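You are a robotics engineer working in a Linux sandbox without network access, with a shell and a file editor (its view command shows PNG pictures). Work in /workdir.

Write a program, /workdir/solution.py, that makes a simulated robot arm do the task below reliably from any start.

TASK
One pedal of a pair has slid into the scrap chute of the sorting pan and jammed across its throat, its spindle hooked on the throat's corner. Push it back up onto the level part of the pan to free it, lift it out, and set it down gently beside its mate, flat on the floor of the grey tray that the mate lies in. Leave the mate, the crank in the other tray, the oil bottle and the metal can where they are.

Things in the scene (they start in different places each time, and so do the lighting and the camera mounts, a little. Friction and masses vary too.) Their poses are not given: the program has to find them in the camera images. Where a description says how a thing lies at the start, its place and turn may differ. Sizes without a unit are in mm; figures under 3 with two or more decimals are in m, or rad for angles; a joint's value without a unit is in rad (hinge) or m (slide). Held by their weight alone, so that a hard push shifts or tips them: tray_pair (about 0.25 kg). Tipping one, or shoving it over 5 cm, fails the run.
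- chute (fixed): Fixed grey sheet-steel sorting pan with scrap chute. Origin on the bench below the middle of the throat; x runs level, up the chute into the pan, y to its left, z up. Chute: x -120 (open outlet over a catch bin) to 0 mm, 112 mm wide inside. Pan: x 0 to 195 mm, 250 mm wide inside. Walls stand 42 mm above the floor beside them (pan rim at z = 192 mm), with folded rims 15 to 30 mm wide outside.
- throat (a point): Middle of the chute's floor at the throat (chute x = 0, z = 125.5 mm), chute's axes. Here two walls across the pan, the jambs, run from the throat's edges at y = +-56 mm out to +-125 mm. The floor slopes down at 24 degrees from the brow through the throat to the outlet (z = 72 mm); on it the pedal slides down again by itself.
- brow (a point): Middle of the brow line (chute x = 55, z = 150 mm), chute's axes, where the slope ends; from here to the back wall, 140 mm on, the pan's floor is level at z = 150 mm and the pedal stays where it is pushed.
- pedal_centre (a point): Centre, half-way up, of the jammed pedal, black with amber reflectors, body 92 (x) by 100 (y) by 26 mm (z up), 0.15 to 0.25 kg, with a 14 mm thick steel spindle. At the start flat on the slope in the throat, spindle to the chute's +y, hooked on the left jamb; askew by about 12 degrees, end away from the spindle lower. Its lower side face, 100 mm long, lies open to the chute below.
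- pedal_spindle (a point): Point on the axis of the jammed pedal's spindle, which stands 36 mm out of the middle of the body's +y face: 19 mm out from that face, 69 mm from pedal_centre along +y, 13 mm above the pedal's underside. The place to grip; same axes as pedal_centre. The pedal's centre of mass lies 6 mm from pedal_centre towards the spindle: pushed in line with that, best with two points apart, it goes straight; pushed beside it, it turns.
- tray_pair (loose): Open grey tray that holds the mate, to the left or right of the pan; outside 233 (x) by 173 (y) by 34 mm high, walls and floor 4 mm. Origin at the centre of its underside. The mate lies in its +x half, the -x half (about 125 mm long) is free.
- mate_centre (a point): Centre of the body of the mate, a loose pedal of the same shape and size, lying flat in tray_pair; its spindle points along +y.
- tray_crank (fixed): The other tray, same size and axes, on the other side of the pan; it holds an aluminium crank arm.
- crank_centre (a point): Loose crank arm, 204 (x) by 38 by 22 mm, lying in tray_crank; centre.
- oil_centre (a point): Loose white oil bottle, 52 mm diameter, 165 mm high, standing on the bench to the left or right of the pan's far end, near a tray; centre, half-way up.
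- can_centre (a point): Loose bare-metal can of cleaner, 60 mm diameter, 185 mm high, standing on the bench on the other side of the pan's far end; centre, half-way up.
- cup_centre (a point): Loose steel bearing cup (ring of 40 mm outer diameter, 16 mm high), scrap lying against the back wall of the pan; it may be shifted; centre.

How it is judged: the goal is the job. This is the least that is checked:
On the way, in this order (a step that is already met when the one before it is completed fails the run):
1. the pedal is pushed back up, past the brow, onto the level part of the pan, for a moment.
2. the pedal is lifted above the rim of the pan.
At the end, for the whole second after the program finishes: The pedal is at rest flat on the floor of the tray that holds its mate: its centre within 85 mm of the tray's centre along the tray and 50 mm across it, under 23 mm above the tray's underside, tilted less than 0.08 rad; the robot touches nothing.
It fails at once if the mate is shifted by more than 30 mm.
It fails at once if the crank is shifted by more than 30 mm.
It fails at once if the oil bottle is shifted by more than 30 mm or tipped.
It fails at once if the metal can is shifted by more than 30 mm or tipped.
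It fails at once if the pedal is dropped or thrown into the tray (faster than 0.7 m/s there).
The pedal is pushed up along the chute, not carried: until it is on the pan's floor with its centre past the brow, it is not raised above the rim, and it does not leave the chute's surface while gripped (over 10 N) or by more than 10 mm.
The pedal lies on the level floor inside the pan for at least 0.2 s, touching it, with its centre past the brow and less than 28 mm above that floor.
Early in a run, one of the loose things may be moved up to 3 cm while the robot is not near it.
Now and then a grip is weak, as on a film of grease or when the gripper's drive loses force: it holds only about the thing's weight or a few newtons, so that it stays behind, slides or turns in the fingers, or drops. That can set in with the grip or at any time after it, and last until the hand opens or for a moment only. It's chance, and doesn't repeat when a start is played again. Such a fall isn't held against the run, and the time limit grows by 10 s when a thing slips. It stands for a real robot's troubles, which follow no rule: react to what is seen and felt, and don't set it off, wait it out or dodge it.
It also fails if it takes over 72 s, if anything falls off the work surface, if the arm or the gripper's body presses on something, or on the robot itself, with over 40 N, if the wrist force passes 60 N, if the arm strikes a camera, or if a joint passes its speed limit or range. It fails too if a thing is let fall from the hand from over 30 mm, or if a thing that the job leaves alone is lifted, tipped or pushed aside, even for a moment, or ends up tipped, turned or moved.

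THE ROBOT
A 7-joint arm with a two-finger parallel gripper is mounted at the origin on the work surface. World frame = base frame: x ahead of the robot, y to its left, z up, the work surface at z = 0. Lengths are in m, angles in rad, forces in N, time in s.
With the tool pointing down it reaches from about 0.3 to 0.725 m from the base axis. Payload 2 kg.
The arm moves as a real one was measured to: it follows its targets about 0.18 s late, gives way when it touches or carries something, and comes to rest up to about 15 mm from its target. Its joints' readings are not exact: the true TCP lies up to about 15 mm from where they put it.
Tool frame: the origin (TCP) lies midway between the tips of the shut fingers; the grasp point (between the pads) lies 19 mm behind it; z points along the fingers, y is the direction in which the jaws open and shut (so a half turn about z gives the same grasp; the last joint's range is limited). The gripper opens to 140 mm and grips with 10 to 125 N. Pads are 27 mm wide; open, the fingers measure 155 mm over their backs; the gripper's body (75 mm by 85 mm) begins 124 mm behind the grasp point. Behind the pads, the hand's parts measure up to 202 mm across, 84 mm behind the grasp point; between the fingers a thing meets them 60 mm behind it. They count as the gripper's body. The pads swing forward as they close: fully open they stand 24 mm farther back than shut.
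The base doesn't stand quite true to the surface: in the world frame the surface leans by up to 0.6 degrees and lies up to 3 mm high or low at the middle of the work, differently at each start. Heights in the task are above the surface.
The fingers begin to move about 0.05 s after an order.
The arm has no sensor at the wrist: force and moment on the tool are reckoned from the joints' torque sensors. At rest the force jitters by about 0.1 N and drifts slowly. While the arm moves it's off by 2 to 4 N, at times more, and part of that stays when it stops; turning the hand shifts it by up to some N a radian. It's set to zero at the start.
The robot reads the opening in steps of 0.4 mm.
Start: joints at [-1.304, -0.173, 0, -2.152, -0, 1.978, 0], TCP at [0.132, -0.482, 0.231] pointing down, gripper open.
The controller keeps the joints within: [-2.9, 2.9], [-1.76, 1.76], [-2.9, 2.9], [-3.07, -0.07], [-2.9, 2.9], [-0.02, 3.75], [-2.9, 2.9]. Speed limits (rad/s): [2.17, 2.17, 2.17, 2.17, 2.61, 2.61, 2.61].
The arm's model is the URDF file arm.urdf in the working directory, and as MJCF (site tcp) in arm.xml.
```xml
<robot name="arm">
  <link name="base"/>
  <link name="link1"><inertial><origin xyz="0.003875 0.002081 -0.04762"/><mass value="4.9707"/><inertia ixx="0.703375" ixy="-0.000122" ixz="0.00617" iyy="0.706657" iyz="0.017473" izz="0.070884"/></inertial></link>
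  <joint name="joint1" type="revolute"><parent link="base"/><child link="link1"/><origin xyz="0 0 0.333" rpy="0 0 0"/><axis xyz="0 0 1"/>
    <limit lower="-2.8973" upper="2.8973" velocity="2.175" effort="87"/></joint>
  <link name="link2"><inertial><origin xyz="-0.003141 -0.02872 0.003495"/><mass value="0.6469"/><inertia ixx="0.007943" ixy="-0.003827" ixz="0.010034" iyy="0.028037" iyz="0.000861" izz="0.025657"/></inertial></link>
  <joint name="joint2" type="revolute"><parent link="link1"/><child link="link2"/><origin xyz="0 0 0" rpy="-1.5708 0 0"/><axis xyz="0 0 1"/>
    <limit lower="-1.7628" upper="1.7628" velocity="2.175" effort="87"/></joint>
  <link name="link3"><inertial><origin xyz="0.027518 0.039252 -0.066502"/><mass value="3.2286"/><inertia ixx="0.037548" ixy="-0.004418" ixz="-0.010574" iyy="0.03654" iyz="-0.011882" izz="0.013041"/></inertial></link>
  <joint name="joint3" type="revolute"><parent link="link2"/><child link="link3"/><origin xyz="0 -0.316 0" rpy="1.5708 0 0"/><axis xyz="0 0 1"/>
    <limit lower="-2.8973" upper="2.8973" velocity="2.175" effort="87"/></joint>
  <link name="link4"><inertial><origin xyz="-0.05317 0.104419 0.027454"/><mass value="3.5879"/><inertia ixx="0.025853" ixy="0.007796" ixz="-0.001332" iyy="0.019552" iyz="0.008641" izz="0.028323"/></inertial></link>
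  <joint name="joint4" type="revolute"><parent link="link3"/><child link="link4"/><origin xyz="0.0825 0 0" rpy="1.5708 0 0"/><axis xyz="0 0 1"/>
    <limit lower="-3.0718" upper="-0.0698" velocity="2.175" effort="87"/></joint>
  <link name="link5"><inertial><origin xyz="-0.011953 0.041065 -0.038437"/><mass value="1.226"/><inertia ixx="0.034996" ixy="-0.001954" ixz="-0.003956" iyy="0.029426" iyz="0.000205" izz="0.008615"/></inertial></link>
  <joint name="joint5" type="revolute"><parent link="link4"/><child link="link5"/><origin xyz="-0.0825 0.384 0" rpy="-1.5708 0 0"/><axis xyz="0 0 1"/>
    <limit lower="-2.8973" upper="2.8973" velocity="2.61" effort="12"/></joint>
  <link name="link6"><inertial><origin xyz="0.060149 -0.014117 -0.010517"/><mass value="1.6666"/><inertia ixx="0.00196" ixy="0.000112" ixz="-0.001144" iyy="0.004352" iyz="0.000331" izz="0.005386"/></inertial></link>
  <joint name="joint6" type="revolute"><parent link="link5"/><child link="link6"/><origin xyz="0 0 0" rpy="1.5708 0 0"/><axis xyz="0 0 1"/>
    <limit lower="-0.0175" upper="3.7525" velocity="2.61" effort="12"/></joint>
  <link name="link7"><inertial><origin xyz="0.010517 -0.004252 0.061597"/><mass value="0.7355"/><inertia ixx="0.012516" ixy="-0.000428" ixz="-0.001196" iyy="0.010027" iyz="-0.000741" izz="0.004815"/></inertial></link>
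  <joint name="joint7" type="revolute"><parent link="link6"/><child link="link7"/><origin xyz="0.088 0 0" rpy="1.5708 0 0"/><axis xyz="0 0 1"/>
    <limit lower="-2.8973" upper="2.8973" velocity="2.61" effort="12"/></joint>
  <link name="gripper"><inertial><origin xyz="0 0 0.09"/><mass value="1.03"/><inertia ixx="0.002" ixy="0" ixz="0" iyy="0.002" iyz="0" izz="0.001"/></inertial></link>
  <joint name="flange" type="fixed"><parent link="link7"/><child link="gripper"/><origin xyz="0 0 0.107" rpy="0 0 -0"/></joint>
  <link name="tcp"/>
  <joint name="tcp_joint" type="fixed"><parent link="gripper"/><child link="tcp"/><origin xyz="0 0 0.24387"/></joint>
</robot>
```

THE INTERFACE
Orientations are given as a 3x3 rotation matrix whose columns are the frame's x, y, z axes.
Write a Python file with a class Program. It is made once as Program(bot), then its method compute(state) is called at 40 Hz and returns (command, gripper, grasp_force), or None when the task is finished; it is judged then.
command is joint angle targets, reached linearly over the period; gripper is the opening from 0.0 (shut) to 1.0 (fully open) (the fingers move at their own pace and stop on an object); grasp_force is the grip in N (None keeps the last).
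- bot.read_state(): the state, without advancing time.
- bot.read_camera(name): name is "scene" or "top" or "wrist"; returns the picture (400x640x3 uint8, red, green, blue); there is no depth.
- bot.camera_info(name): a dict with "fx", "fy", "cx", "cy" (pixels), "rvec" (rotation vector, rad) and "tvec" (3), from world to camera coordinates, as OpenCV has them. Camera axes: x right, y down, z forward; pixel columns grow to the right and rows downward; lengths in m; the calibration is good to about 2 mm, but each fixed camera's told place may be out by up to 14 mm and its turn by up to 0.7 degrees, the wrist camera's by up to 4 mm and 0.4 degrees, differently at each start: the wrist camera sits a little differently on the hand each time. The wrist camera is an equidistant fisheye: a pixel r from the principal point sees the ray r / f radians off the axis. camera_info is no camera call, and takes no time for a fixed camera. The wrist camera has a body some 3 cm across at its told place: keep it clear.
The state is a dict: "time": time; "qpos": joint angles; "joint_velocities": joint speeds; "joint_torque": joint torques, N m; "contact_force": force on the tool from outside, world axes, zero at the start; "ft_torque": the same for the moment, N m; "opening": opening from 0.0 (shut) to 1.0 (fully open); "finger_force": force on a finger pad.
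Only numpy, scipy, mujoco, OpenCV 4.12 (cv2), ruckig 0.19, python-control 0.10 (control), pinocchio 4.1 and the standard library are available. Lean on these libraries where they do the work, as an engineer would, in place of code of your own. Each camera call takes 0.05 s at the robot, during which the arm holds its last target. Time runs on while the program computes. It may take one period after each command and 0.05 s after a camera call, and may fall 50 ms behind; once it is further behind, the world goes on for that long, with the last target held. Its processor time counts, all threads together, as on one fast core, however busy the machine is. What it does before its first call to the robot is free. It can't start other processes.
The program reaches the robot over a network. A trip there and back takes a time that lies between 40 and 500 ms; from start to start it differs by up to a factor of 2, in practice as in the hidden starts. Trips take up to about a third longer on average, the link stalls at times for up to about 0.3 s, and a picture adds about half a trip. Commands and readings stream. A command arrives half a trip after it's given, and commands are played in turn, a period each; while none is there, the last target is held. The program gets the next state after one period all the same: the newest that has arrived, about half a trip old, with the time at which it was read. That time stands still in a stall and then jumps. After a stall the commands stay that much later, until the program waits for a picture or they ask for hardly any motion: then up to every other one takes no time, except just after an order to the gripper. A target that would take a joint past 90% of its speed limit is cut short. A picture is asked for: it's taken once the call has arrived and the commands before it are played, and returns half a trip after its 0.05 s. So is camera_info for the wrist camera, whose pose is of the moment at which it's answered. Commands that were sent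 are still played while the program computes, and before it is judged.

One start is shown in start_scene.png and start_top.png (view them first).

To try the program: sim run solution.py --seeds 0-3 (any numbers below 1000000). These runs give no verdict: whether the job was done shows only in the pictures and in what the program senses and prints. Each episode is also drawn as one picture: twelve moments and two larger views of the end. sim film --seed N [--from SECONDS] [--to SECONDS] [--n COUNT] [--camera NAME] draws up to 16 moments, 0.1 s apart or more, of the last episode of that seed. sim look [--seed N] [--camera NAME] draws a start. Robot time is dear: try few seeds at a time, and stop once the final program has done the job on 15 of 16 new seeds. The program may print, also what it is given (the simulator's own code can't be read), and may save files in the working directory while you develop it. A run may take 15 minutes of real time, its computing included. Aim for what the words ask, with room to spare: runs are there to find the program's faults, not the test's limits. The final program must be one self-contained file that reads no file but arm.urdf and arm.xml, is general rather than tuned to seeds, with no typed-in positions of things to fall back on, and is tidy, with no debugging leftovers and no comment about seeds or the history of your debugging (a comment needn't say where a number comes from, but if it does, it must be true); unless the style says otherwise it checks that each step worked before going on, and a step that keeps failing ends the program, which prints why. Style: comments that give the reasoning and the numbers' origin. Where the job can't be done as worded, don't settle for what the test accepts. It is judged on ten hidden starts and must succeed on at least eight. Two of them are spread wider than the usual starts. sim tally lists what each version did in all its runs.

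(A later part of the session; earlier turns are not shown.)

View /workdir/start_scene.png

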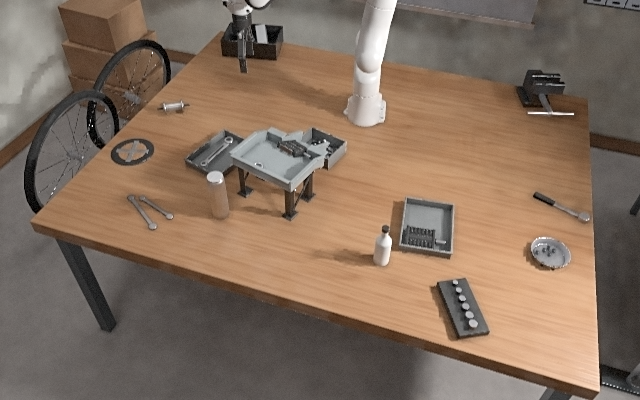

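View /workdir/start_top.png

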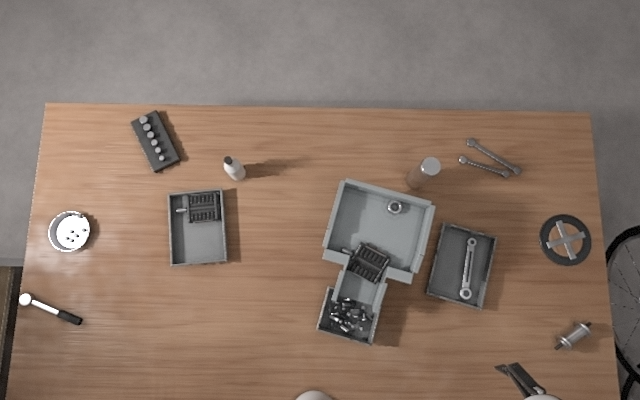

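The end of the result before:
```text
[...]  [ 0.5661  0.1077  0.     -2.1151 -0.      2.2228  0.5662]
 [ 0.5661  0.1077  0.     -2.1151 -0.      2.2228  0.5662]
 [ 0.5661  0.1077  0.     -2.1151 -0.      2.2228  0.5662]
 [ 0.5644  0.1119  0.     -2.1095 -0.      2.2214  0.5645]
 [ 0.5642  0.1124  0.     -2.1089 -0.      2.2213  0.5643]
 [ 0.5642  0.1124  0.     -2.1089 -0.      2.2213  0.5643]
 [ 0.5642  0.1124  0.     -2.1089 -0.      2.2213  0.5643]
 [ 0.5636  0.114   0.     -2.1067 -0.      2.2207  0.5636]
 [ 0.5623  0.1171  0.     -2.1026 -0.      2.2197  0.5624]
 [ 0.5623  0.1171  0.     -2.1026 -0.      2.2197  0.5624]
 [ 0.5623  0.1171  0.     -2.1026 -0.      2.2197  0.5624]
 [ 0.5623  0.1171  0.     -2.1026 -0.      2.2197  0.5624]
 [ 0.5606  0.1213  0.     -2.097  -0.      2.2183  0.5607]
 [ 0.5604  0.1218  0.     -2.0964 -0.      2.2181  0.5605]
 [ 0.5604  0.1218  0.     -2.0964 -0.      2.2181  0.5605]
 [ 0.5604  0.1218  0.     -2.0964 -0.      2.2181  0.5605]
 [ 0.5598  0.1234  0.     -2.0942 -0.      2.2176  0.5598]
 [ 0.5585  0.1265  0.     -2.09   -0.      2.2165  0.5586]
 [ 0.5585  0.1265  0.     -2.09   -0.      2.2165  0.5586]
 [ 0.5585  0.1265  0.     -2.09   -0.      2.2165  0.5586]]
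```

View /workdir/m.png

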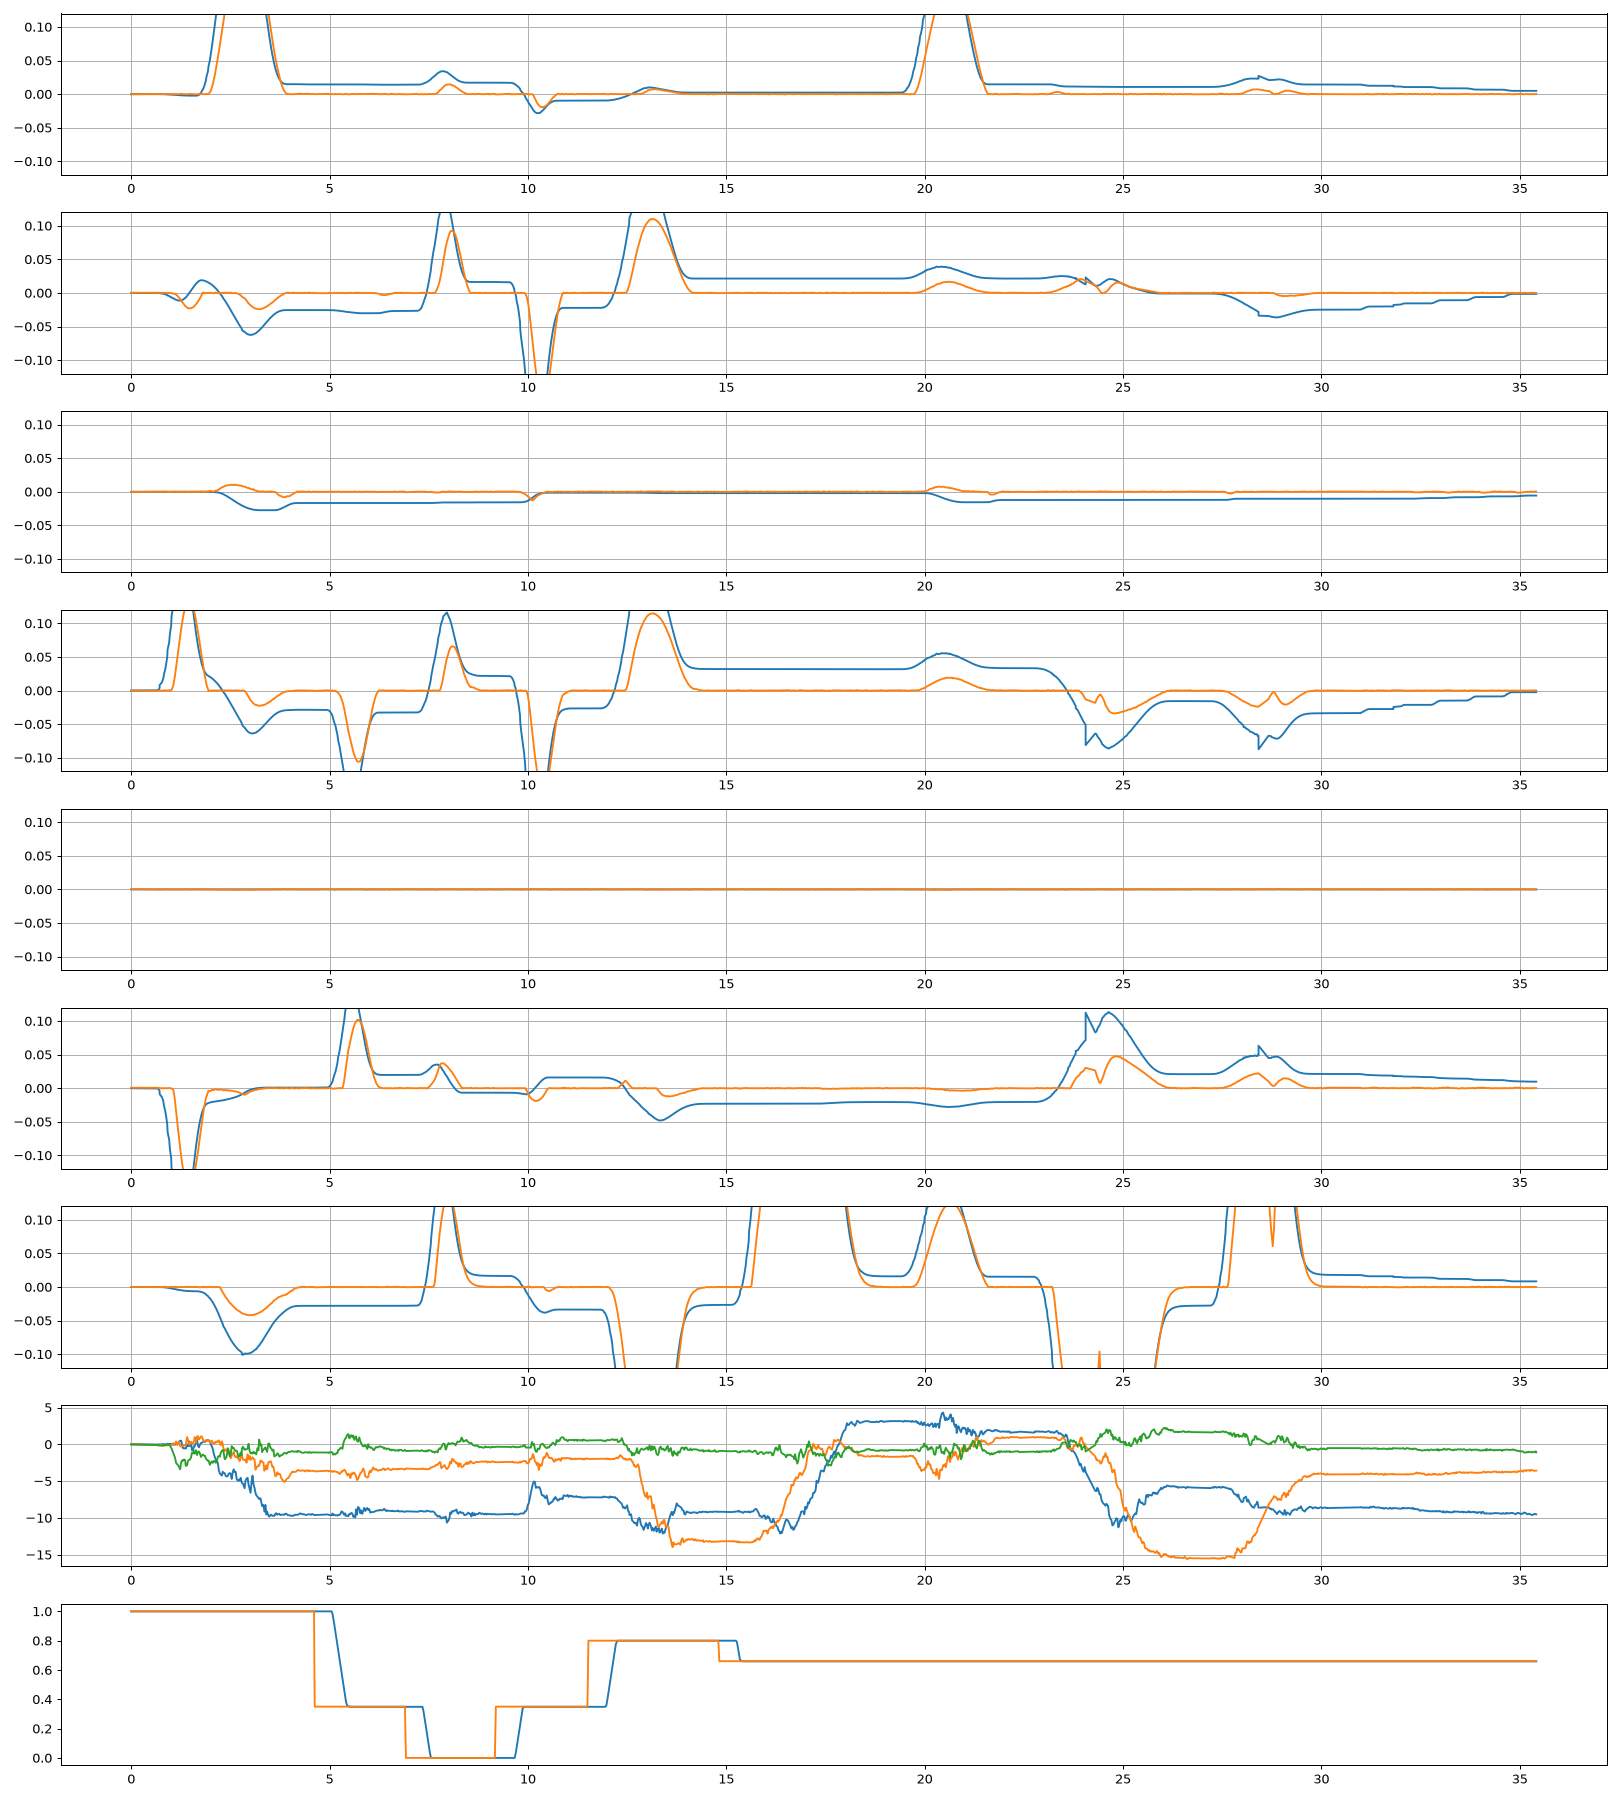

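```bash
cd /workdir; cat > dev/ident.py <<'E'
import numpy as np,pickle,mujoco
from scipy.optimize import least_squares
np.set_printoptions(precision=3,suppress=True,linewidth=170)
L,P=pickle.load(open('log/probe.pkl','rb'))
m=mujoco.MjModel.from_xml_path('arm.xml'); d=mujoco.MjData(m)
def jac(q):
    d.qpos[:]=q; mujoco.mj_forward(m,d); J=np.zeros((6,7)); mujoco.mj_jacSite(m,d,J[:3],J[3:],0); 
    J2=np.zeros((6,7)); mujoco.mj_jacBody(m,d,J2[:3],J2[3:],m.body('gripper').id); return J,J2,d.qfrc_bias.copy()
Kq=np.diag([40,30,50,25,35,25,10.])
for kx in (400,750):
  for w in (0,1):
    print(kx,w)
    for n,im,ci,st,c in P:
        if n!='wrist':continue
        o=jac(st['qpos']);J=o[w]; K=Kq+J.T@np.diag([kx]*3+[15]*3)@J
        print(K@(c-st['qpos']), st['joint_torque']-o[2] if w and kx==400 else '')
E
python dev/ident.py
```

```text
400 0
[-0.     0.001  0.001 -0.001  0.    -0.002  0.   ] 
[ 0.787 -0.542 -0.656 -2.11  -0.099 -1.32  -0.672] 
[ 0.8   -0.661 -0.62  -1.501 -0.145  0.081 -0.667] 
[ 0.634  0.059 -0.843  1.618  0.21   0.585  0.393] 
[-0.813 -0.407 -0.398 -1.393 -0.653  0.047 -0.673] 
[ 0.517  0.452  0.327  1.301 -0.107 -0.329 -0.671] 
[-0.122  0.375 -0.312  1.463  0.084 -0.124  0.393] 
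[ 0.68   0.247 -0.517  1.653  0.21  -0.023  0.35 ] 
[ 0.539  1.029 -0.521 -1.209 -0.35   0.437 -0.675] 
[ 0.796 -0.743 -0.283 -1.457  0.28   0.089  0.388] 
400 1
[-0.     0.001  0.002 -0.     0.    -0.001  0.   ] [-0.005  0.264 -0.036 -0.313  0.023 -0.122  0.129]
[ 0.597 -1.356 -0.899 -1.226 -0.047 -0.425 -0.672] [ 2.713 -1.078  1.19   1.152  1.571  2.002 -0.105]
[ 0.606 -1.313 -0.852 -1.291 -0.105  0.333 -0.667] [ 2.533 -1.656  0.909  1.567  1.316  2.637 -0.12 ]
[ 0.532  0.579 -0.938  1.132  0.118  0.093  0.393] [2.226 0.244 0.707 4.149 1.214 2.53  0.889]
[-0.847 -0.914 -0.621 -1.25  -0.236  0.242 -0.673] [ 0.295 -0.771  0.297  0.511  0.657  1.949 -0.281]
[ 0.512  0.934  0.323  1.206 -0.118 -0.47  -0.671] [7.85  0.473 7.663 3.392 3.699 1.226 0.312]
[-0.126  0.894 -0.316  1.262  0.074 -0.362  0.393] [ 0.251  0.317  0.063  0.531  0.317 -1.248  0.527]
[ 0.694  0.781 -0.509  1.381  0.093 -0.321  0.35 ] [ 0.562 -0.029 -0.628  1.199  0.136 -0.796  0.554]
[ 0.638  0.987 -0.408 -1.343 -0.24   0.376 -0.675] [5.588 0.472 4.686 3.043 2.115 3.843 0.328]
[ 0.889 -1.245 -0.215 -1.323  0.135  0.416  0.388] [-0.309 -2.968 -1.368  2.892  0.164  3.046  0.885]
750 0
[-0.     0.001  0.002 -0.003  0.    -0.003  0.   ] 
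[ 0.627 -0.376 -0.811 -3.304 -0.215 -2.467 -0.672] 
[ 0.672 -0.353 -0.737 -2.282 -0.23  -0.462 -0.667] 
[ 0.793 -0.332 -0.689  2.571  0.3    1.259  0.393] 
[-1.477 -0.025 -0.946 -2.184 -1.138 -0.415 -0.673] 
[ 0.538  0.121  0.348  1.903 -0.096  0.054 -0.671] 
[-0.1    0.006 -0.29   2.183  0.096  0.354  0.393] 
[ 0.938 -0.212 -0.258  2.484  0.349  0.52   0.35 ] 
[ 0.292  2.032 -0.777 -2.001 -0.46   0.284 -0.675] 
[ 1.174 -0.577  0.11  -2.157  0.435 -0.458  0.388] 
750 1
[ 0.     0.001  0.002 -0.001  0.    -0.001  0.   ] 
[ 0.271 -1.903 -1.267 -1.645 -0.116 -0.788 -0.672] 
[ 0.309 -1.576 -1.171 -1.888 -0.154  0.01  -0.667] 
[ 0.601  0.643 -0.867  1.661  0.127  0.337  0.393] 
[-1.541 -0.976 -1.364 -1.916 -0.357 -0.049 -0.673] 
[ 0.53   1.025  0.34   1.724 -0.116 -0.21  -0.671] 
[-0.109  0.98  -0.298  1.806  0.076 -0.091  0.393] 
[ 0.964  0.788 -0.243  1.974  0.129 -0.038  0.35 ] 
[ 0.477  1.954 -0.566 -2.253 -0.253  0.17  -0.675] 
[ 1.348 -1.518  0.237 -1.905  0.163  0.155  0.388]
```

```bash
cd /workdir; python -c "
import cv2,numpy as np,pickle
L,P=pickle.load(open('log/probe.pkl','rb'))
I=[p[1][...,::-1] for p in P if p[0]=='wrist'][1:]
def z(i,x,y,w,k): return cv2.resize(I[i][y:y+w,x:x+w],None,fx=k,fy=k,interpolation=cv2.INTER_CUBIC)
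g=lambda a:((a/255.)**.6*255).astype('u1')
cv2.imwrite('z.png',g(np.vstack([np.hstack([z(2,250,130,150,5),z(4,250,160,150,5)]),np.hstack([z(5,210,80,150,5),z(7,200,160,150,5)])])))
cv2.imwrite('z2.png',z(5,130,10,370,4))
"
```

View /workdir/z.png

View /workdir/z2.png

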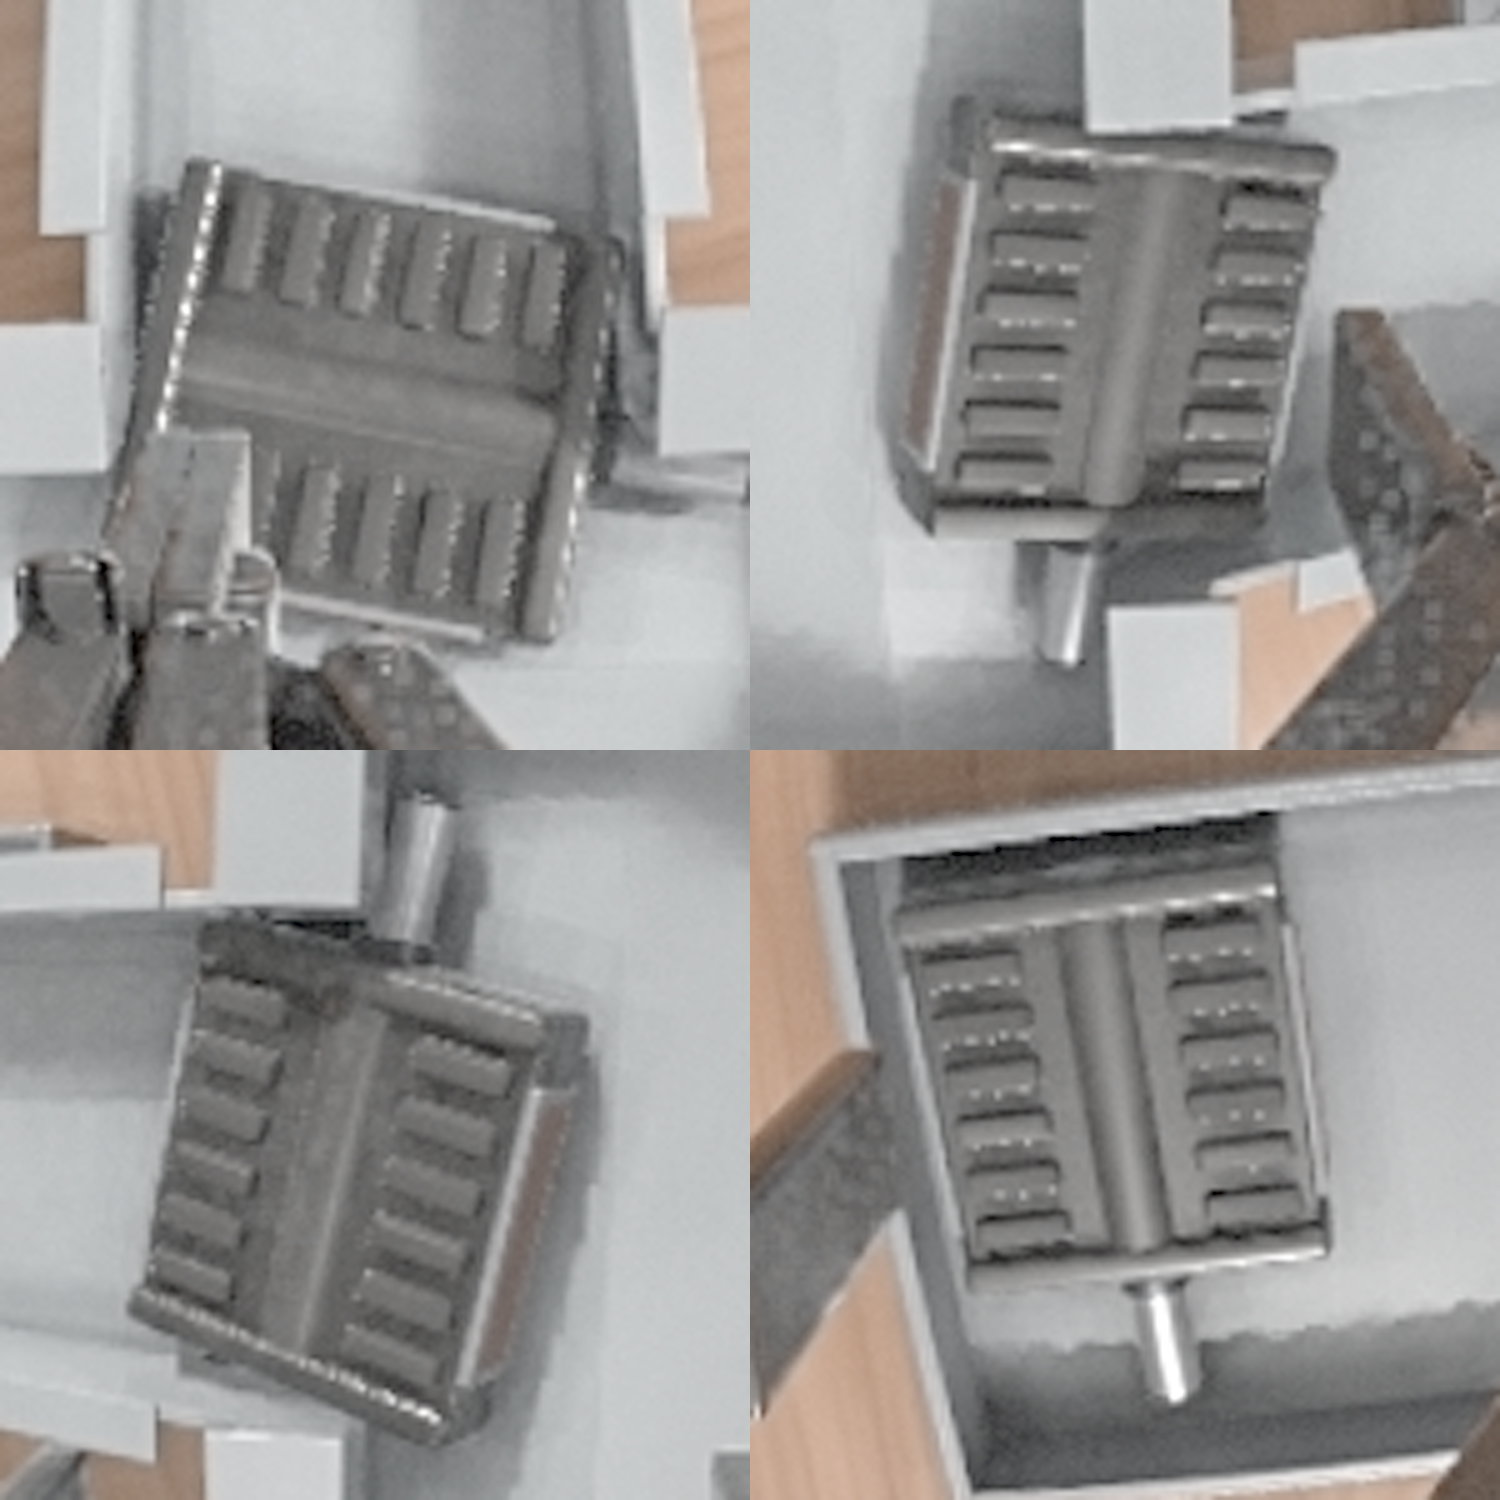

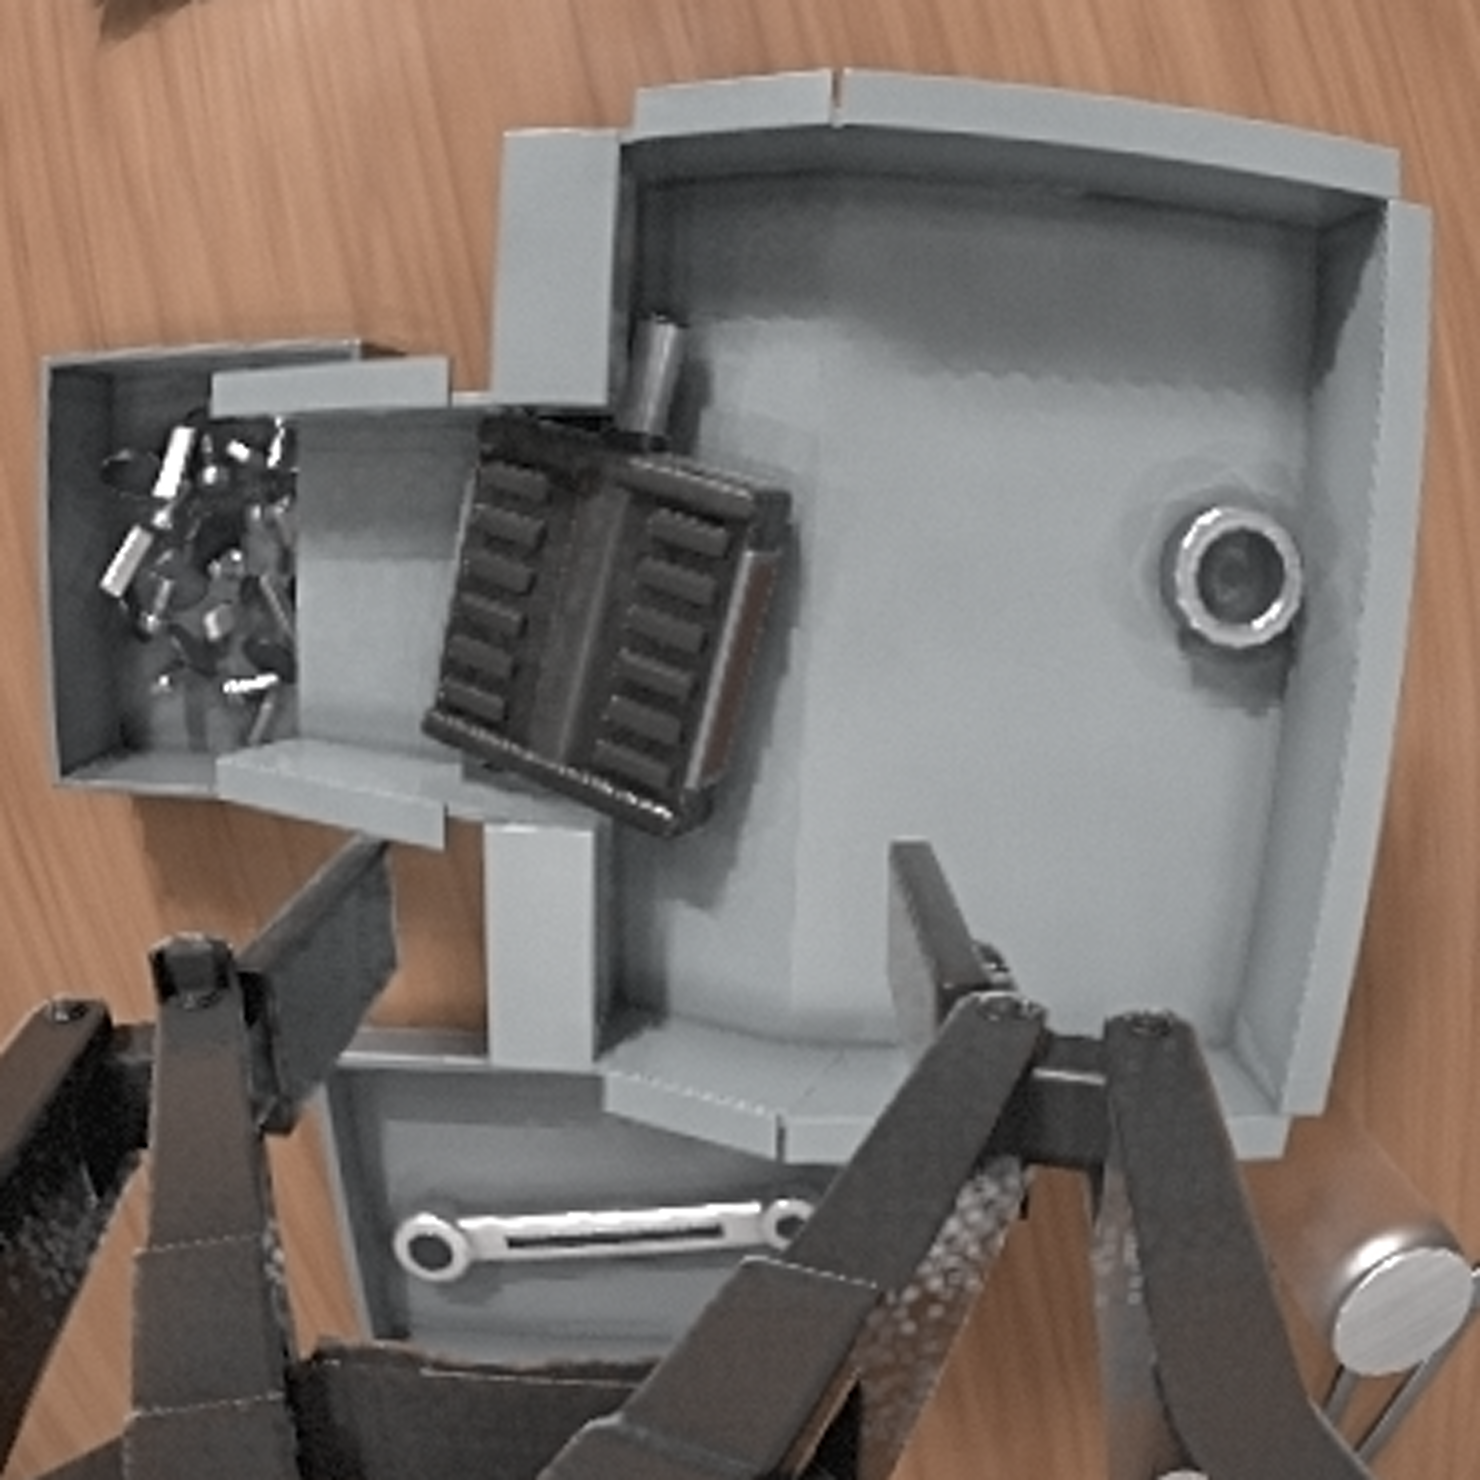

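```bash
cd /workdir; cat > dev/meas.py <<'E'
import numpy as np,pickle,cv2
from scipy.optimize import least_squares
from scipy.spatial.transform import Rotation as Rot
np.set_printoptions(precision=1,suppress=True,linewidth=170)
L,P=pickle.load(open('log/probe.pkl','rb'))
W=[p for p in P if p[0]=='wrist'][1:]
n,im,ci,st,c=W[5]
Rc=cv2.Rodrigues(ci['rvec'])[0];tc=ci['tvec'];C=-Rc.T@tc
def proj(X):
    p=X@Rc.T+tc; r=np.hypot(p[:,0],p[:,1]); a=np.arctan2(r,p[:,2]); return p[:,:2]/r[:,None]*a[:,None]*ci['fx']+[ci['cx'],ci['cy']]
px=lambda u:(np.array(u,float)+.5)/4-.5+[130,10]
M=np.array([[195,125,192],[195,-125,192],[0,56,167.5],[0,-56,167.5],[0,125,167.5],[0,-125,167.5],[55,125,192],[55,-125,192],[-120,56,72]])/1e3
U=px([(1390,200),(1285,1113),(608,403),(595,826),(620,132),(594,1060),(838,126),(781,1115),(297,420)])
f=lambda x:(proj(Rot.from_rotvec(x[3:]).apply(M)+x[:3])-U).ravel()
r=least_squares(f,[.5,-.1,0,0,0,-.3]);print(r.x*1000,r.fun);x=r.x;R=Rot.from_rotvec(x[3:])
def back(u,slope,z0):
    u=(px(u)-[ci['cx'],ci['cy']])/ci['fx'];a=np.hypot(*u);d=R.inv().apply(Rc.T@np.r_[u/a*np.sin(a),np.cos(a)]);o=R.inv().apply(C-x[:3])
    k=(z0+slope*o[0]-o[2])/(d[2]-slope*d[0]);return (o+k*d)*1000
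for u in [(1390,200),(1285,1113),(1398,150),(1432,205),(845,68),(1323,1112),(1283,1155),(785,1160),(838,126)]:print(u,back(u,0,.192))
for u in [(608,403),(595,826),(505,132),(620,132),(494,398),(484,825),(490,1065),(594,1060)]:print('jamb',u,back(u,0,.1675))
for u in [(637,90),(635,140),(830,70),(213,375),(213,414),(446,357),(448,405),(220,758),(218,795),(443,846),(444,805),(605,1107),(605,1070)]:print('slope',u,back(u,.445,.1675))
E
python dev/meas.py
cat > dev/ident2.py <<'E'
import numpy as np,pickle,mujoco
np.set_printoptions(precision=3,suppress=True,linewidth=170)
import matplotlib; matplotlib.use('Agg'); import matplotlib.pyplot as plt
from scipy.signal import savgol_filter
L,P=pickle.load(open('log/probe.pkl','rb'))
m=mujoco.MjModel.from_xml_path('arm.xml'); d=mujoco.MjData(m)
t=np.array([l[0]['time'] for l in L]); q=np.array([l[0]['qpos'] for l in L]); c=np.array([l[1] for l in L]); v=np.array([l[0]['joint_velocities'] for l in L])
a=savgol_filter(v,9,2,deriv=1,delta=.025,axis=0)
Ks=[];Ds=[];Ms=[]
for x in q:
    d.qpos[:]=x; mujoco.mj_forward(m,d); J=np.zeros((6,7)); mujoco.mj_jacBody(m,d,J[:3],J[3:],m.body('gripper').id)
    Ks.append(np.diag([40,30,50,25,35,25,10.])+J.T@np.diag([400]*3+[15]*3)@J); Ds.append(np.diag([4,6,5,5,3,2,1.])+J.T@np.diag([37]*3+[2]*3)@J)
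    M=np.zeros((7,7))
    for j in range(7): mujoco.mj_mulM(m,d,M[j],np.eye(7)[j])
    Ms.append(M)
Ks,Ds,Ms=map(np.array,(Ks,Ds,Ms))
f,ax=plt.subplots(7,3,figsize=(18,18))
ok=(t<23)&(t>1)
for k,dl in enumerate((5,6,7)):
    cc=np.roll(c,dl,0)
    tau=np.einsum('nij,nj->ni',Ks,cc-q)-np.einsum('nij,nj->ni',Ds,v)-np.einsum('nij,nj->ni',Ms,a)
    for j in range(7): ax[j,k].plot(np.arcsinh(v[ok,j]*30),tau[ok,j],'.',ms=3); ax[j,k].set_ylim(-3,3); ax[j,k].grid()
plt.tight_layout(); plt.savefig('m.png',dpi=80)
E
python dev/ident2.py
```

View /workdir/m.png

```text
[ 539.8  -81.8   10.8  -14.3  -13.7 -262.2] [-0.5 -0.9 -1.4  0.5 -0.6 -0.4 -0.4  0.9  0.   1.9 -0.4  0.4  1.  -1.3  1.5 -0.2  0.6 -0.9]
(1390, 200) [195.7 124.1 192. ]
(1285, 1113) [ 196.7 -124.4  192. ]
(1398, 150) [198.1 138.3 192. ]
(1432, 205) [208.5 125.3 192. ]
(845, 68) [ 55.1 138.7 192. ]
(1323, 1112) [ 209.1 -124.6  192. ]
(1283, 1155) [ 199.3 -138.6  192. ]
(785, 1160) [  55.3 -139.5  192. ]
(838, 126) [ 54.1 123.6 192. ]
jamb (608, 403) [  0.6  55.6 167.5]
jamb (595, 826) [  0.4 -55.  167.5]
jamb (505, 132) [-30.1 127.3 167.5]
jamb (620, 132) [ -0.1 127.1 167.5]
jamb (494, 398) [-29.   56.4 167.5]
jamb (484, 825) [-29.9 -56.4 167.5]
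jamb (490, 1065) [ -29.9 -128.7  167.5]
jamb (594, 1060) [   0.5 -124.5  167.5]
slope (637, 90) [  3.7 138.3 169.2]
slope (635, 140) [  4.1 124.4 169.3]
slope (830, 70) [ 51.7 138.4 190.5]
slope (213, 375) [-137.9   68.8  106.1]
slope (213, 414) [-137.3   56.1  106.4]
slope (446, 357) [-47.9  69.1 146.2]
slope (448, 405) [-46.6  55.6 146.8]
slope (220, 758) [-135.9  -57.2  107. ]
slope (218, 795) [-137.9  -70.3  106.2]
slope (443, 846) [-47.1 -69.8 146.5]
slope (444, 805) [-46.5 -57.4 146.8]
slope (605, 1107) [   3.8 -138.8  169.2]
slope (605, 1070) [   3.8 -126.6  169.2]
```

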